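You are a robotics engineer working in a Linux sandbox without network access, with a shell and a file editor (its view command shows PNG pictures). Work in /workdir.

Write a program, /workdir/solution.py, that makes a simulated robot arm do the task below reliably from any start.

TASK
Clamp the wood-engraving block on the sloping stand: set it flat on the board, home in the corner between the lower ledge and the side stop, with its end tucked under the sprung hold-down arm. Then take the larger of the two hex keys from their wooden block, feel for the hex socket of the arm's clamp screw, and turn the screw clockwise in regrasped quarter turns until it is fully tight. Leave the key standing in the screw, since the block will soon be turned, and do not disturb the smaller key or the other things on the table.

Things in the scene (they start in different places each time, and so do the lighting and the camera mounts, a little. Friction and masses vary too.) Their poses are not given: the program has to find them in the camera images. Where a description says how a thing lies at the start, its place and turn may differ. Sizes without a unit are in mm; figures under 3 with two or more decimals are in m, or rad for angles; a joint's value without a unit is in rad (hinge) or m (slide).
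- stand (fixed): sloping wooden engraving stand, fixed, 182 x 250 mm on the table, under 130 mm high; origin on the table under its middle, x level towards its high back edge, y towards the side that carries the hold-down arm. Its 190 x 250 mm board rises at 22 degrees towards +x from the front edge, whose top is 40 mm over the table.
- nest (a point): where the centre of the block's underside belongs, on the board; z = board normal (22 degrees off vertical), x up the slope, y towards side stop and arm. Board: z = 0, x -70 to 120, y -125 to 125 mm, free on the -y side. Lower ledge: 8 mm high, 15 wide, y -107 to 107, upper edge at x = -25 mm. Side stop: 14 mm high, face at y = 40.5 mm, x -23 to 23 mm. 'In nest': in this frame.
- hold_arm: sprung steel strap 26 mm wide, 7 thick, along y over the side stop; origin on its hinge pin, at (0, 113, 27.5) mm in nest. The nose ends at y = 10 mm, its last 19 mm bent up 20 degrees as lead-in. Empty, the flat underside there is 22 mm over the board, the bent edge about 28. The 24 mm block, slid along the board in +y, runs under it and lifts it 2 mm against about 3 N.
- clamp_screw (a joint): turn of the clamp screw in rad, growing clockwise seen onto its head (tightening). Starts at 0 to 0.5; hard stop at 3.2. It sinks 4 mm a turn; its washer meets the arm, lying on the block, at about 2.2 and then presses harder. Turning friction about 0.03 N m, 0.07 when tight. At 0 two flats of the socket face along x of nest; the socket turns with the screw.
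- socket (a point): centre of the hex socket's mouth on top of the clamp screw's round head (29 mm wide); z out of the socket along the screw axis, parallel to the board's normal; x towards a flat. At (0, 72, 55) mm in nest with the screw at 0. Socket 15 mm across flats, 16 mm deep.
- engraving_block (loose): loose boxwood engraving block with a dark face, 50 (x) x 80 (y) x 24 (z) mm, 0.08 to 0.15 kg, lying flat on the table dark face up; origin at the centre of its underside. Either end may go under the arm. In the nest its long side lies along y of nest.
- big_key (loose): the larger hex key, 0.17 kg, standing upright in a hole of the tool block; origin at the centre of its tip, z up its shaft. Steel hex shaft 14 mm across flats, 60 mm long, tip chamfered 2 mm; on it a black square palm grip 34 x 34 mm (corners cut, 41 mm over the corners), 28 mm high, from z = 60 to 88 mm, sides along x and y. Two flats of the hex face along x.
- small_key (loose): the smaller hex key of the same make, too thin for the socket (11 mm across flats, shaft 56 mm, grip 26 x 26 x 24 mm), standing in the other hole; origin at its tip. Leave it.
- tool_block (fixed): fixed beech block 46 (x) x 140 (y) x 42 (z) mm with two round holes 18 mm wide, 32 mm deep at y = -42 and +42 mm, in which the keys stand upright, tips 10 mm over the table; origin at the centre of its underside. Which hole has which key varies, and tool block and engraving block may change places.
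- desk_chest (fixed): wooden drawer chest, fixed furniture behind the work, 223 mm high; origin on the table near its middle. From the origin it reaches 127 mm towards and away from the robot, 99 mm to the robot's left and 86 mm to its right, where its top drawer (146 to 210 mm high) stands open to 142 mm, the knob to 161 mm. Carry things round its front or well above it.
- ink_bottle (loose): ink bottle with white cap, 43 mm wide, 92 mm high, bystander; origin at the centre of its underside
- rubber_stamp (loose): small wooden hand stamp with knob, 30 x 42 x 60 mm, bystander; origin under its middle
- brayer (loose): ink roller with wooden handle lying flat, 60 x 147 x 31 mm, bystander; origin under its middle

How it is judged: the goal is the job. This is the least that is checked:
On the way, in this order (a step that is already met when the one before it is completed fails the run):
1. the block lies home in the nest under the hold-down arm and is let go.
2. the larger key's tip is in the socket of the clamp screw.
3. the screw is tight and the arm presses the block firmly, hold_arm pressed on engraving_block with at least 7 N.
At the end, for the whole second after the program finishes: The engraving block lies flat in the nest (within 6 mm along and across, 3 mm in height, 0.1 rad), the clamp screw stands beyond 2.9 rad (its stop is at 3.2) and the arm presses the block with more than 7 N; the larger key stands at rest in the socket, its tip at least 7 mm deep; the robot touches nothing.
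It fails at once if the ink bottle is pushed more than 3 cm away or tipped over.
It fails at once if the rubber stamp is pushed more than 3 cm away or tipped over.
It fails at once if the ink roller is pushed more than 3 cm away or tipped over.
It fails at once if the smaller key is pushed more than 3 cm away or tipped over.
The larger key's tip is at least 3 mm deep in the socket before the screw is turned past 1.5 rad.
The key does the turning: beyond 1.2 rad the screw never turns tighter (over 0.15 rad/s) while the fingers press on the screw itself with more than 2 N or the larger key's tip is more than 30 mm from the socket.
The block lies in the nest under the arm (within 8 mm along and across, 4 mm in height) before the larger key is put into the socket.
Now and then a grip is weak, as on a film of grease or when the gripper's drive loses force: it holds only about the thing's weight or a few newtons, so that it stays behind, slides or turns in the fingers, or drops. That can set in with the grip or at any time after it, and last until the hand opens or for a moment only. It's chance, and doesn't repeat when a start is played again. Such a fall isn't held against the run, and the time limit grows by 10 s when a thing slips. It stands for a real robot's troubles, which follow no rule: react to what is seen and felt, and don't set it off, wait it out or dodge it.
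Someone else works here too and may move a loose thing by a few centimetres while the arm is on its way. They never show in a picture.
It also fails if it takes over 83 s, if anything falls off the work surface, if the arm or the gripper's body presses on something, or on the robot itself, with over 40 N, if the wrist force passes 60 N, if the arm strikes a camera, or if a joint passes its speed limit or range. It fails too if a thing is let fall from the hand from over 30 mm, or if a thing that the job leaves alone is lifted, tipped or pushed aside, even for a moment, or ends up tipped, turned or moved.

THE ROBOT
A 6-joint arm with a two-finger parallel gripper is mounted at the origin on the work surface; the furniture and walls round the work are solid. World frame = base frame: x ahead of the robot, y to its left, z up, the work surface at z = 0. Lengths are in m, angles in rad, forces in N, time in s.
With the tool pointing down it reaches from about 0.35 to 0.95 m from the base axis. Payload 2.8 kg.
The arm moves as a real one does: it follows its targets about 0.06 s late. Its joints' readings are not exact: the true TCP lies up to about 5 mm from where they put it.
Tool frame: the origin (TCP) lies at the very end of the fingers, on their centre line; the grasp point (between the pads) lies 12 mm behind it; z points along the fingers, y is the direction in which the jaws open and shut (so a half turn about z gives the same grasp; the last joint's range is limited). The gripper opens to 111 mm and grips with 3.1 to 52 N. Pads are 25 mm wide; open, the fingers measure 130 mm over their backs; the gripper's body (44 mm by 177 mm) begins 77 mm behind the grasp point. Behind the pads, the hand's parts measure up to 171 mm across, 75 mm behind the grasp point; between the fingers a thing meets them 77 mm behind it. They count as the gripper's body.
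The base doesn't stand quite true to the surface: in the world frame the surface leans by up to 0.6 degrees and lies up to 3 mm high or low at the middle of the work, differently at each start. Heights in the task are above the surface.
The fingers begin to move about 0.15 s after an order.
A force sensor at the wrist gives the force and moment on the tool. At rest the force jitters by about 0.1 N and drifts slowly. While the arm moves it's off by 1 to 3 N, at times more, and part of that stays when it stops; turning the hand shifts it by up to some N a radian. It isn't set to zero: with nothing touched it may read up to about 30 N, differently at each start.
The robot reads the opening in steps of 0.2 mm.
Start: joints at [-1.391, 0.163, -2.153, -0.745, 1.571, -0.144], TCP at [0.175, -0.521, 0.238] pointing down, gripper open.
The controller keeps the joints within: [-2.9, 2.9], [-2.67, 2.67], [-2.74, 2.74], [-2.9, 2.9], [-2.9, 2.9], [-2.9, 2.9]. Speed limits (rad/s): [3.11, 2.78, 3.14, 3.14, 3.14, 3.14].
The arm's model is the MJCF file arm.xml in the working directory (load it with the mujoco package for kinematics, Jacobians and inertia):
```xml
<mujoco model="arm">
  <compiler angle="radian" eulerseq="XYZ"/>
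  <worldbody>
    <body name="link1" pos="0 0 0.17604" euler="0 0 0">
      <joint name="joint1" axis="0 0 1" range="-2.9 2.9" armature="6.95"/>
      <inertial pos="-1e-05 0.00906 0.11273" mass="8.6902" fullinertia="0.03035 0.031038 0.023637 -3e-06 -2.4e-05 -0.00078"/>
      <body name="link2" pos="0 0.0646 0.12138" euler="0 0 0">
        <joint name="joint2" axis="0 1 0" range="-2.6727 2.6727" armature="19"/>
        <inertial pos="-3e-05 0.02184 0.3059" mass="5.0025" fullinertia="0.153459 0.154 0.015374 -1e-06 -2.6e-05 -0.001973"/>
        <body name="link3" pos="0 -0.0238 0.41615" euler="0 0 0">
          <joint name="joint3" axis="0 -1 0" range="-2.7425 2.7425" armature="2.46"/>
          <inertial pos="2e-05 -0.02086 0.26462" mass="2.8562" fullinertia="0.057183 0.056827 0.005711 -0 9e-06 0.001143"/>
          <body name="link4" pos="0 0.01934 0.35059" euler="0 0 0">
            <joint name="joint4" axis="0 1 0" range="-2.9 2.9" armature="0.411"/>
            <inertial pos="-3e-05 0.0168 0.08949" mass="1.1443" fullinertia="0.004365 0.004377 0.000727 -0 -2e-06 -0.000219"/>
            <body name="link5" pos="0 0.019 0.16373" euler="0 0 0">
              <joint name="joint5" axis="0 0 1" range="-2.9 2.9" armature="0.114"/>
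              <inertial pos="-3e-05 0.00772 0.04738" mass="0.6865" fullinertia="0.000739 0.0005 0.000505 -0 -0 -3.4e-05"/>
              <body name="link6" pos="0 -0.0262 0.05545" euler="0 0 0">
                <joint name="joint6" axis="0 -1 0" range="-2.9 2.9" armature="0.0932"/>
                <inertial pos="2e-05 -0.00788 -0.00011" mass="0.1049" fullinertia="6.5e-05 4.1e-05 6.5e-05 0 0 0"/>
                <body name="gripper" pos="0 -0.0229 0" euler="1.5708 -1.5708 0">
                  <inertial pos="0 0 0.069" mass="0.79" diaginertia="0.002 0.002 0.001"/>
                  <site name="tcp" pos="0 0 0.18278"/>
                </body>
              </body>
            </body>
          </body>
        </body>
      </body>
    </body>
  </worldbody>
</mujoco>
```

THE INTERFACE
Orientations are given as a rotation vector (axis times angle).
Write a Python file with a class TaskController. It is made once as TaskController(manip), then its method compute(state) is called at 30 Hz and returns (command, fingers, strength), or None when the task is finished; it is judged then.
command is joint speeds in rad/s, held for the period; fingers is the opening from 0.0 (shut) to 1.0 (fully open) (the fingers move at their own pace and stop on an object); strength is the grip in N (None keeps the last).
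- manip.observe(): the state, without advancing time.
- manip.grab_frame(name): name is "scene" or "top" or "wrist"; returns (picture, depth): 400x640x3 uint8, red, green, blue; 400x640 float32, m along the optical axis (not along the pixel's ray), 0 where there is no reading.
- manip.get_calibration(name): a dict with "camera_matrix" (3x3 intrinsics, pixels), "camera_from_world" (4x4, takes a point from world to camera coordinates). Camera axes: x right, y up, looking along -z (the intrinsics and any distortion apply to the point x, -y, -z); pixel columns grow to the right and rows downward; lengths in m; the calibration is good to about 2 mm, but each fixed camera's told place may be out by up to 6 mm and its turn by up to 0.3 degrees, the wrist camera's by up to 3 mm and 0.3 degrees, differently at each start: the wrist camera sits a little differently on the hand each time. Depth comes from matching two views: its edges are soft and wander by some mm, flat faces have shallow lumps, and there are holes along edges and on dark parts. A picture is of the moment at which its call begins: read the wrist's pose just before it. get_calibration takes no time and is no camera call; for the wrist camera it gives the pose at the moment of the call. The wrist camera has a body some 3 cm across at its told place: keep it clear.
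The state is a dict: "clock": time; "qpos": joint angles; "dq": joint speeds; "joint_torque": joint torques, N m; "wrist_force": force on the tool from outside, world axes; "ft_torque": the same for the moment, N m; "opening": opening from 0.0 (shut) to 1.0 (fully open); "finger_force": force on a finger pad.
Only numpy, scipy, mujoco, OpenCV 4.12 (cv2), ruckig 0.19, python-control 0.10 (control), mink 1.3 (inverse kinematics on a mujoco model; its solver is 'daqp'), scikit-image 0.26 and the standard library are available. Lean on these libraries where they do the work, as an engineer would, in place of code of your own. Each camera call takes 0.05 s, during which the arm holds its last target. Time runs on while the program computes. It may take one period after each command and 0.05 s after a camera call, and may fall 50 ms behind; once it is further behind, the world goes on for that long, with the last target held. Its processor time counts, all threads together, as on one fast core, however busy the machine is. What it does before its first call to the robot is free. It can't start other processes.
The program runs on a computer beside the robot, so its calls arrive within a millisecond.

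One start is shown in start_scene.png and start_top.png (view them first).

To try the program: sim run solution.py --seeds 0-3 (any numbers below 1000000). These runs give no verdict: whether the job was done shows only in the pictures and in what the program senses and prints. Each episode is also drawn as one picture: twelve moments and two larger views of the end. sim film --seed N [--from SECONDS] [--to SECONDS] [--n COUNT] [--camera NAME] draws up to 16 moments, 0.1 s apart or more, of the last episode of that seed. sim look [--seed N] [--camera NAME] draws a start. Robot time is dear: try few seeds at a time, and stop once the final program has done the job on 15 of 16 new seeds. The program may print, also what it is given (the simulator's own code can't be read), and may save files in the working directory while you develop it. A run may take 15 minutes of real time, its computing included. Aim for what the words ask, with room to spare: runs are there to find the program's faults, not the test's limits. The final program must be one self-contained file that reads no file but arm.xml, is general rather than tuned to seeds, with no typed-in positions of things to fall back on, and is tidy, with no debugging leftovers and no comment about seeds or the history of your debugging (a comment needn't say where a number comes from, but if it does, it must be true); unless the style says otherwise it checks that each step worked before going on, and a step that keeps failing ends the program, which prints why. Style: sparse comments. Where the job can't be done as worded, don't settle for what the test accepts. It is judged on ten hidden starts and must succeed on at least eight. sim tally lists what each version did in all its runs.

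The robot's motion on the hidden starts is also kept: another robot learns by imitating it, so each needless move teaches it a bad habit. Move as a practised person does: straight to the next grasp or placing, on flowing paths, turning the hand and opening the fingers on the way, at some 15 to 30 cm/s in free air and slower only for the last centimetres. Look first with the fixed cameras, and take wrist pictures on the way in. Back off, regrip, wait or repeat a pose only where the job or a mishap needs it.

```bash
cd /workdir; ls -la; sim --help; nproc; free -g; python -V
```

View /workdir/start_scene.png

View /workdir/start_top.png

```text
total 836
drwxr-xr-x  3 agent agent   4096 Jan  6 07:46 .
drwxr-xr-x 23 root  root    4096 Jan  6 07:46 ..
-rw-r--r--  1 agent agent   2086 Jan  1  1970 arm.xml
drwxr-xr-x  2 agent agent   4096 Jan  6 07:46 pics
-rw-r--r--  1 agent agent 422878 Jan  1  1970 start_scene.png
-rw-r--r--  1 agent agent 413104 Jan  1  1970 start_top.png
usage: sim [-h] {run,look,film,tally} ...

positional arguments:
  {run,look,film,tally}

options:
  -h, --help            show this help message and exit
4
               total        used        free      shared  buff/cache   available
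Mem:               7           0           6           0           0           7
Swap:              0           0           0
Python 3.13.15
```

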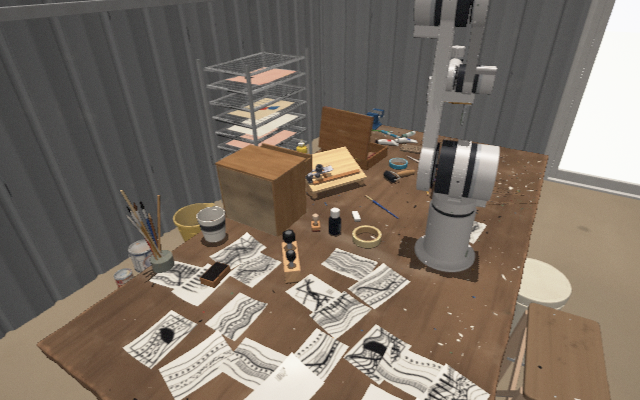

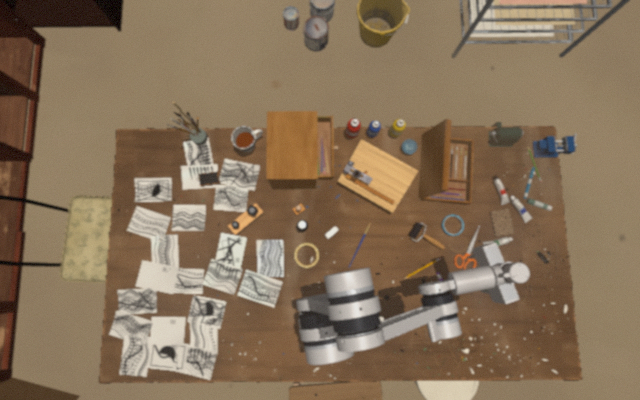

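```bash
cd /workdir; for c in run look film tally; do sim $c --help; done; ls pics; sim tally; python -c "import matplotlib; print(matplotlib.__version__)"; pip list 2>/dev/null
```

```text
usage: sim run [-h] [--seeds SEEDS] [--film] program

positional arguments:
  program

options:
  -h, --help     show this help message and exit
  --seeds SEEDS
  --film
usage: sim look [-h] [--seed SEED] [--camera CAMERA]

options:
  -h, --help       show this help message and exit
  --seed SEED
  --camera CAMERA
usage: sim film [-h] [--seed SEED] [--from START] [--to STOP] [--n N]
                [--camera CAMERA]

options:
  -h, --help       show this help message and exit
  --seed SEED
  --from START
  --to STOP
  --n N
  --camera CAMERA
usage: sim tally [-h] [program]

positional arguments:
  program

options:
  -h, --help  show this help message and exit
no runs yet
3.11.2
```

```bash
cd /workdir; for s in 1 2 3; do sim look --seed $s; done; sim look --seed 1 --camera wrist; ls pics
```

```text
picture: /workdir/pics/look_1.png
picture: /workdir/pics/look_2.png
picture: /workdir/pics/look_3.png
picture: /workdir/pics/look_4.png
look_1.png
look_2.png
look_3.png
look_4.png
```

View /workdir/pics/look_1.png

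View /workdir/pics/look_2.png

View /workdir/pics/look_4.png

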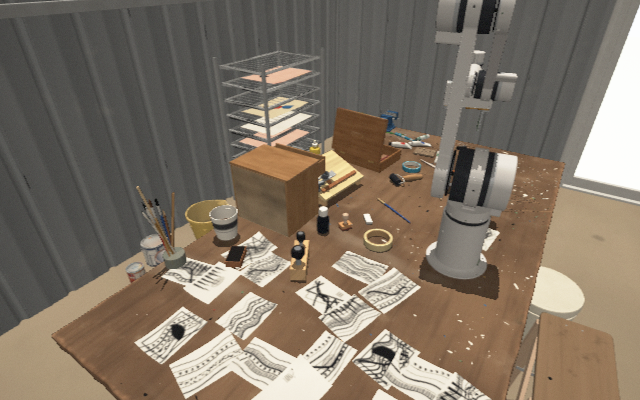

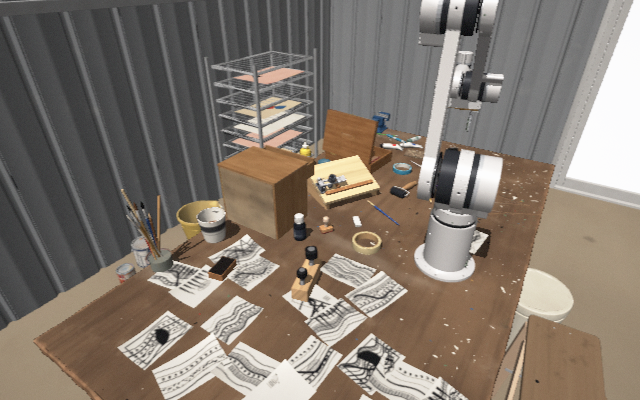

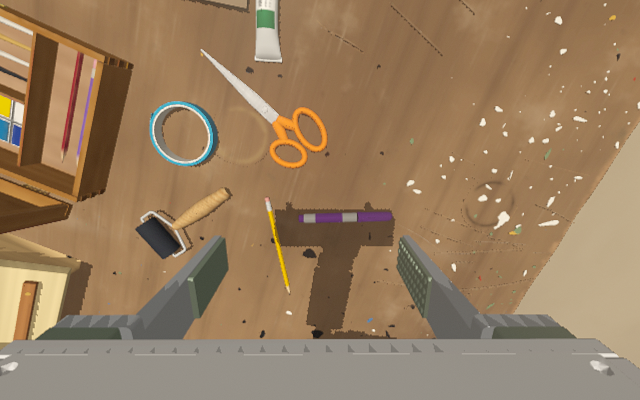

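```bash
cd /workdir; mkdir -p dev data; cat > dev/grab.py <<'E'
import numpy as np, pickle, time, os
class TaskController:
    def __init__(s, m):
        s.m=m
    def compute(s, st):
        d={'state':st}
        for n in ('scene','top','wrist'):
            d[n]=(s.m.get_calibration(n),)+tuple(s.m.grab_frame(n))
        k=len([f for f in os.listdir('data') if f.startswith('fixed')])
        pickle.dump(d,open(f'data/fixed_{k}.pkl','wb'))
        print(k, st)
        if k==0:
            for n in ('scene','top','wrist'): print(d[n][0])
        return None
E
time sim run dev/grab.py --seeds 0-0; ls data pics
```

```text
seed 0: ran (1.45 s)
  peaks (forces smoothed over 0.04 s; joint_speed as a share of its limit): {'wrist_N': 0.01, 'joint_speed': 0.0}
  printed:
    0 {'clock': 0.0, 'qpos': array([-1.39140508,  0.16307596, -2.15381685, -0.74449025,  1.57080138,
           -0.14441688]), 'dq': array([ 5.39312172e-04, -1.80983269e-04, -9.39246627e-04, -3.69731752e-04,
           -8.77111033e-04, -1.99812622e-05]), 'joint_torque': array([-4.74900725e-02, -3.00788155e+01,  2.23250751e+01, -4.37358481e+00,
           -6.14828167e-03,  4.87841323e-03]), 'wrist_force': array([  4.1633731 ,   7.98981092, -13.3821551 ]), 'ft_torque': array([ 0.26368823, -0.01665753,  0.07302387]), 'finger_force': 0.0, 'opening': 1.000540735400144}
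    {'camera_matrix': array([[378.83416528,   0.        , 323.98008025],
           [  0.        , 378.83416528, 198.60102236],
           [  0.        ,   0.        ,   1.        ]]), 'camera_from_world': array([[-0.85814083, -0.51282533, -0.02458662,  0.37507451],
           [ 0.25175867, -0.46205217,  0.85036778, -0.17930838],
           [-0.44745044,  0.72354542,  0.52561406, -1.20335487],
           [ 0.        ,  0.        ,  0.        ,  1.        ]])}
    {'camera_matrix': array([[431.95282122,   0.        , 310.11778872],
           [  0.        , 431.95282122, 198.38787037],
           [  0.        ,   0.        ,   1.        ]]), 'camera_from_world': array([[ 0.0026108 , -0.99999001, -0.00362837,  0.0433265 ],
           [ 0.98672516,  0.00198696,  0.16238691, -0.47059285],
           [-0.16237808, -0.00400417,  0.98672049, -1.65899374],
           [ 0.        ,  0.        ,  0.        ,  1.        ]])}
    {'camera_matrix': array([[275.39169768,   0.        , 317.27976264],
           [  0.        , 275.39169768, 200.8509947 ],
           [  0.        ,   0.        ,   1.        ]]), 'camera_from_world': array([[-9.47760868e-01, -3.18981713e-01,  5.70457306e-05,
            -2.81993789e-03],
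           [ 3.04395659e-01, -9.04476109e-01, -2.98774582e-01,
            -4.86318515e-01],
           [ 9.53552243e-02, -2.83149493e-01,  9.54323711e-01,
            -5.70831781e-01],
           [ 0.00000000e+00,  0.00000000e+00,  0.00000000e+00,
             1.00000000e+00]])}
1 run
data:
fixed_0.pkl

pics:
look_1.png
look_2.png
look_3.png
look_4.png

real	0m6.037s
user	0m0.035s
sys	0m0.008s
```

```bash
cd /workdir; sim run dev/grab.py --seeds 1-11 | grep seed; cat > dev/util.py <<'E'
import numpy as np, pickle, cv2
def cloud(cal, depth):
    K=cal['camera_matrix']; T=np.linalg.inv(cal['camera_from_world'])
    v,u=np.mgrid[:depth.shape[0],:depth.shape[1]]
    p=np.stack([(u-K[0,2])/K[0,0]*depth,-(v-K[1,2])/K[1,1]*depth,-depth],-1)
    return p@T[:3,:3].T+T[:3,3]
def ortho(cal,rgb,depth,x0=0.25,x1=0.95,y0=-0.35,y1=0.75,res=0.002,zmax=0.15,r=1):
    P=cloud(cal,depth); ok=(depth>0)&(P[...,2]<0.3)
    p=P[ok]; c=rgb[ok]; o=np.argsort(p[:,2]); p=p[o]; c=c[o]
    H=int((x1-x0)/res); W=int((y1-y0)/res)
    im=np.zeros((H,W,3),np.uint8); h=np.zeros((H,W))
    i=((x1-p[:,0])/res).astype(int); j=((y1-p[:,1])/res).astype(int)
    for di in range(-r,r+1):
      for dj in range(-r,r+1):
        k=(i+di>=0)&(i+di<H)&(j+dj>=0)&(j+dj<W)
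        im[i[k]+di,j[k]+dj]=c[k]; np.maximum.at(h,(i[k]+di,j[k]+dj),p[k,2]+0.01)
    hm=cv2.applyColorMap((np.clip(h/zmax,0,1)*255).astype(np.uint8),cv2.COLORMAP_TURBO)
    return im[...,::-1],hm
E
cat > dev/v1.py <<'E'
from util import *
rows=[]
for k in (0,3):
    d=pickle.load(open(f'../data/fixed_{k}.pkl','rb'))
    for n in ('top','scene'):
        rows.append(np.hstack(ortho(*d[n])))
cv2.imwrite('../pics/a.png',np.vstack(rows))
ims=[]
for k in range(12):
    d=pickle.load(open(f'../data/fixed_{k}.pkl','rb'))
    ims.append(cv2.resize(d['top'][1][90:290,150:470,::-1],None,fx=1.6,fy=1.6))
cv2.imwrite('../pics/b.png',np.vstack([np.hstack(ims[i:i+3]) for i in range(0,12,3)]))
E
cd dev; python v1.py
```

View /workdir/pics/a.png

View /workdir/pics/b.png

```text
seed 1: ran (1.45 s)
seed 2: ran (1.45 s)
seed 3: ran (1.45 s)
seed 4: ran (1.45 s)
seed 5: ran (1.45 s)
seed 6: ran (1.45 s)
seed 7: ran (1.45 s)
seed 8: ran (1.45 s)
seed 9: ran (1.45 s)
seed 10: ran (1.45 s)
seed 11: ran (1.45 s)
```

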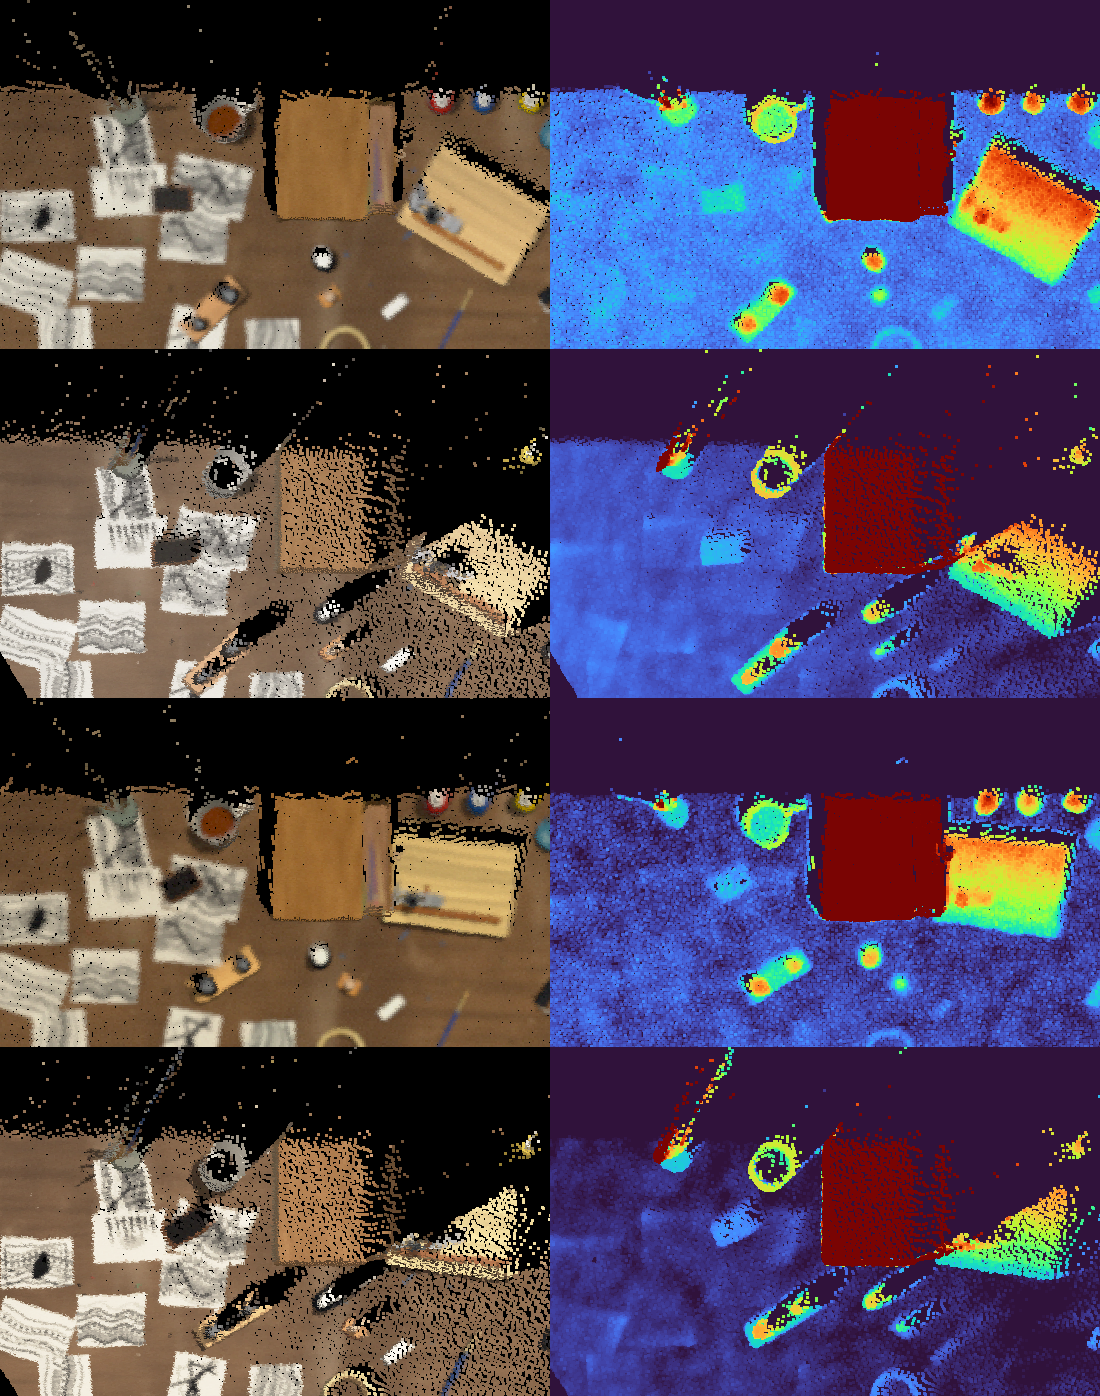

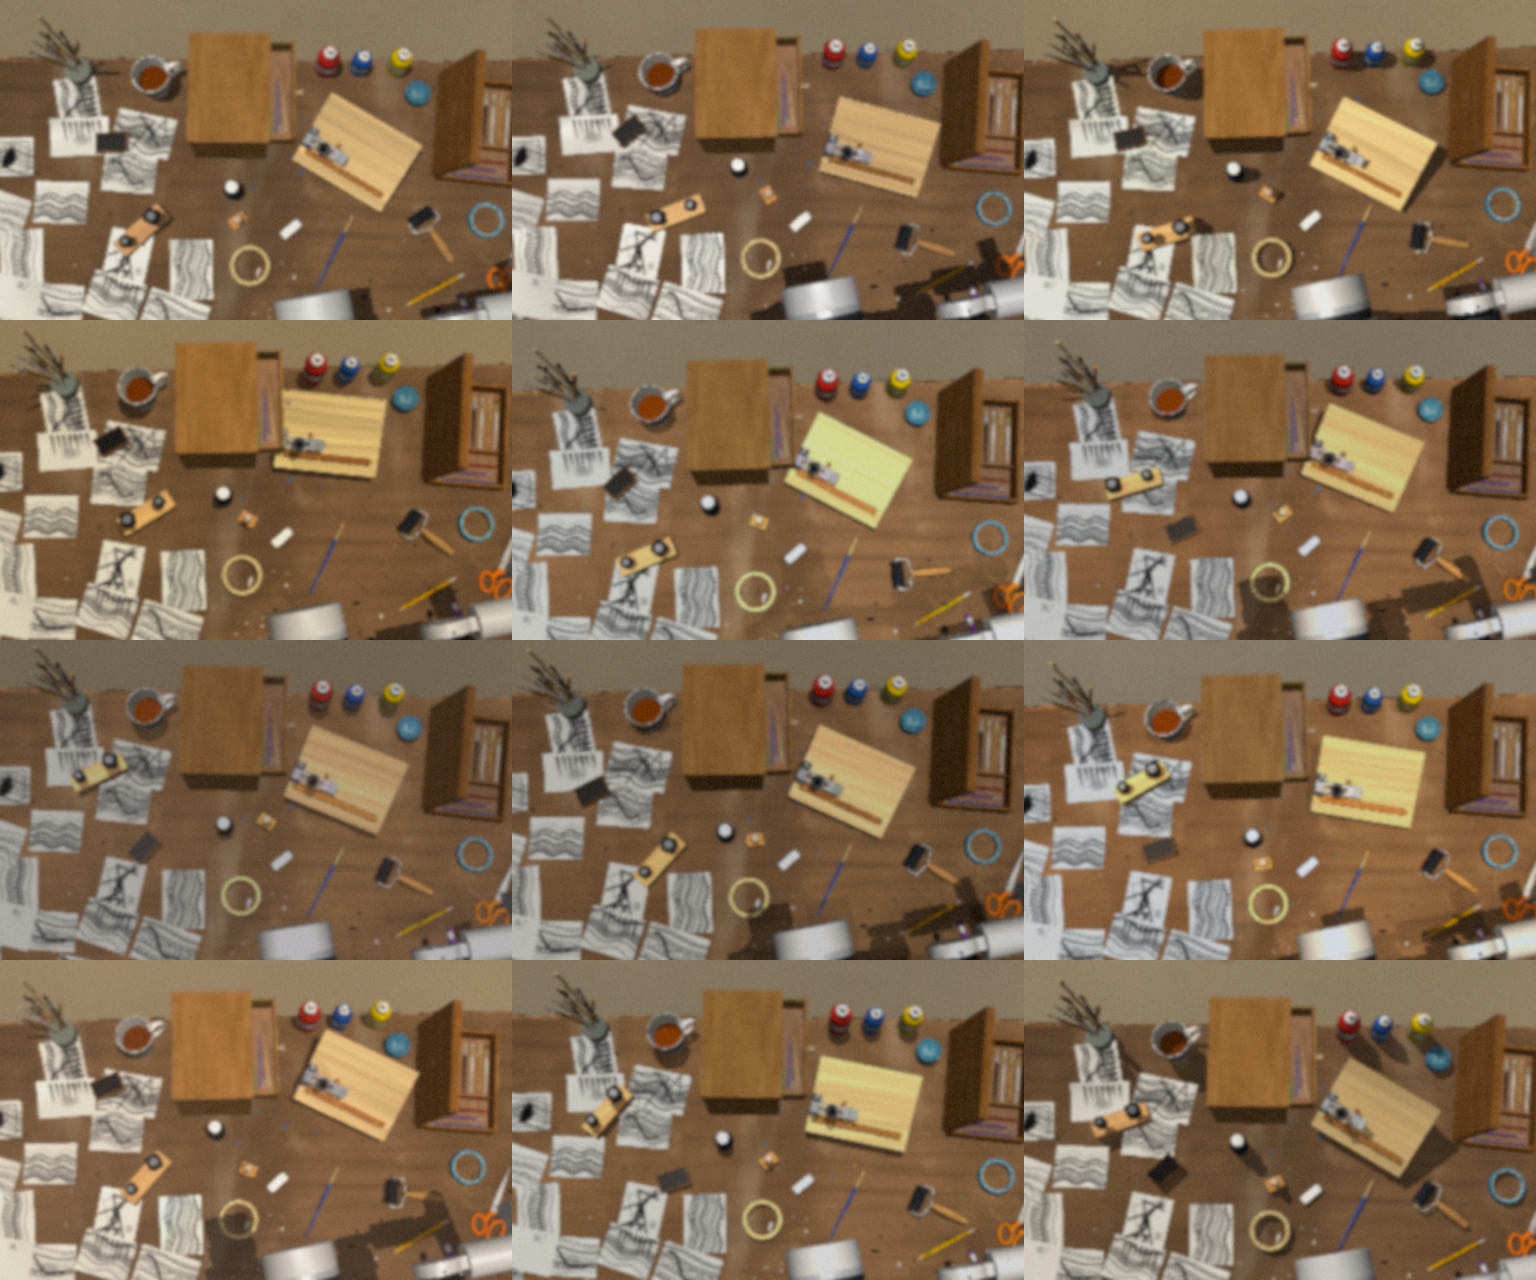

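```bash
cd /workdir/dev; cat > v2.py <<'E'
from util import *
import mujoco
np.set_printoptions(precision=4,suppress=True)
m=mujoco.MjModel.from_xml_path('../arm.xml'); D=mujoco.MjData(m)
for k in range(5):
    d=pickle.load(open(f'../data/fixed_{k}.pkl','rb'))
    D.qpos[:]=d['state']['qpos']; mujoco.mj_kinematics(m,D)
    T=np.eye(4); T[:3,:3]=D.site_xmat[0].reshape(3,3); T[:3,3]=D.site_xpos[0]
    if k==0: print(T)
    print(np.linalg.inv(d['wrist'][0]['camera_from_world']@T)[:3], d['wrist'][0]['camera_matrix'][:2].ravel())
ims=[]
for k in range(2):
    d=pickle.load(open(f'../data/fixed_{k}.pkl','rb'))
    dep=d['wrist'][2]
    print(dep[dep>0].min())
    ims.append(np.hstack([d['wrist'][1][...,::-1],cv2.applyColorMap((np.clip(dep/0.5,0,1)*255).astype(np.uint8),cv2.COLORMAP_TURBO)]))
cv2.imwrite('../pics/a.png',np.vstack(ims))
E
python v2.py
```

View /workdir/pics/a.png

```text
[[ 0.3182 -0.948  -0.0003  0.1749]
 [-0.948  -0.3182  0.0016 -0.521 ]
 [-0.0016 -0.0002 -1.      0.2378]
 [ 0.      0.      0.      1.    ]]
[[ 0.0009  0.9548  0.2973  0.0848]
 [ 1.     -0.0007 -0.0005  0.0023]
 [-0.0003  0.2973 -0.9548 -0.1617]] [275.3917   0.     317.2798   0.     275.3917 200.851 ]
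[[ 0.0009  0.9548  0.2972  0.0849]
 [ 1.     -0.0007 -0.0006  0.0023]
 [-0.0003  0.2972 -0.9548 -0.1618]] [275.3917   0.     317.2798   0.     275.3917 200.851 ]
[[ 0.0009  0.9548  0.2972  0.0848]
 [ 1.     -0.0007 -0.0005  0.0023]
 [-0.0003  0.2972 -0.9548 -0.1618]] [275.3917   0.     317.2798   0.     275.3917 200.851 ]
[[ 0.0009  0.9548  0.2972  0.0848]
 [ 1.     -0.0007 -0.0005  0.0023]
 [-0.0003  0.2972 -0.9548 -0.1618]] [275.3917   0.     317.2798   0.     275.3917 200.851 ]
[[ 0.0009  0.9548  0.2972  0.0848]
 [ 1.     -0.0007 -0.0005  0.0023]
 [-0.0003  0.2972 -0.9548 -0.1618]] [275.3917   0.     317.2798   0.     275.3917 200.851 ]
0.06317621
0.061448917
```

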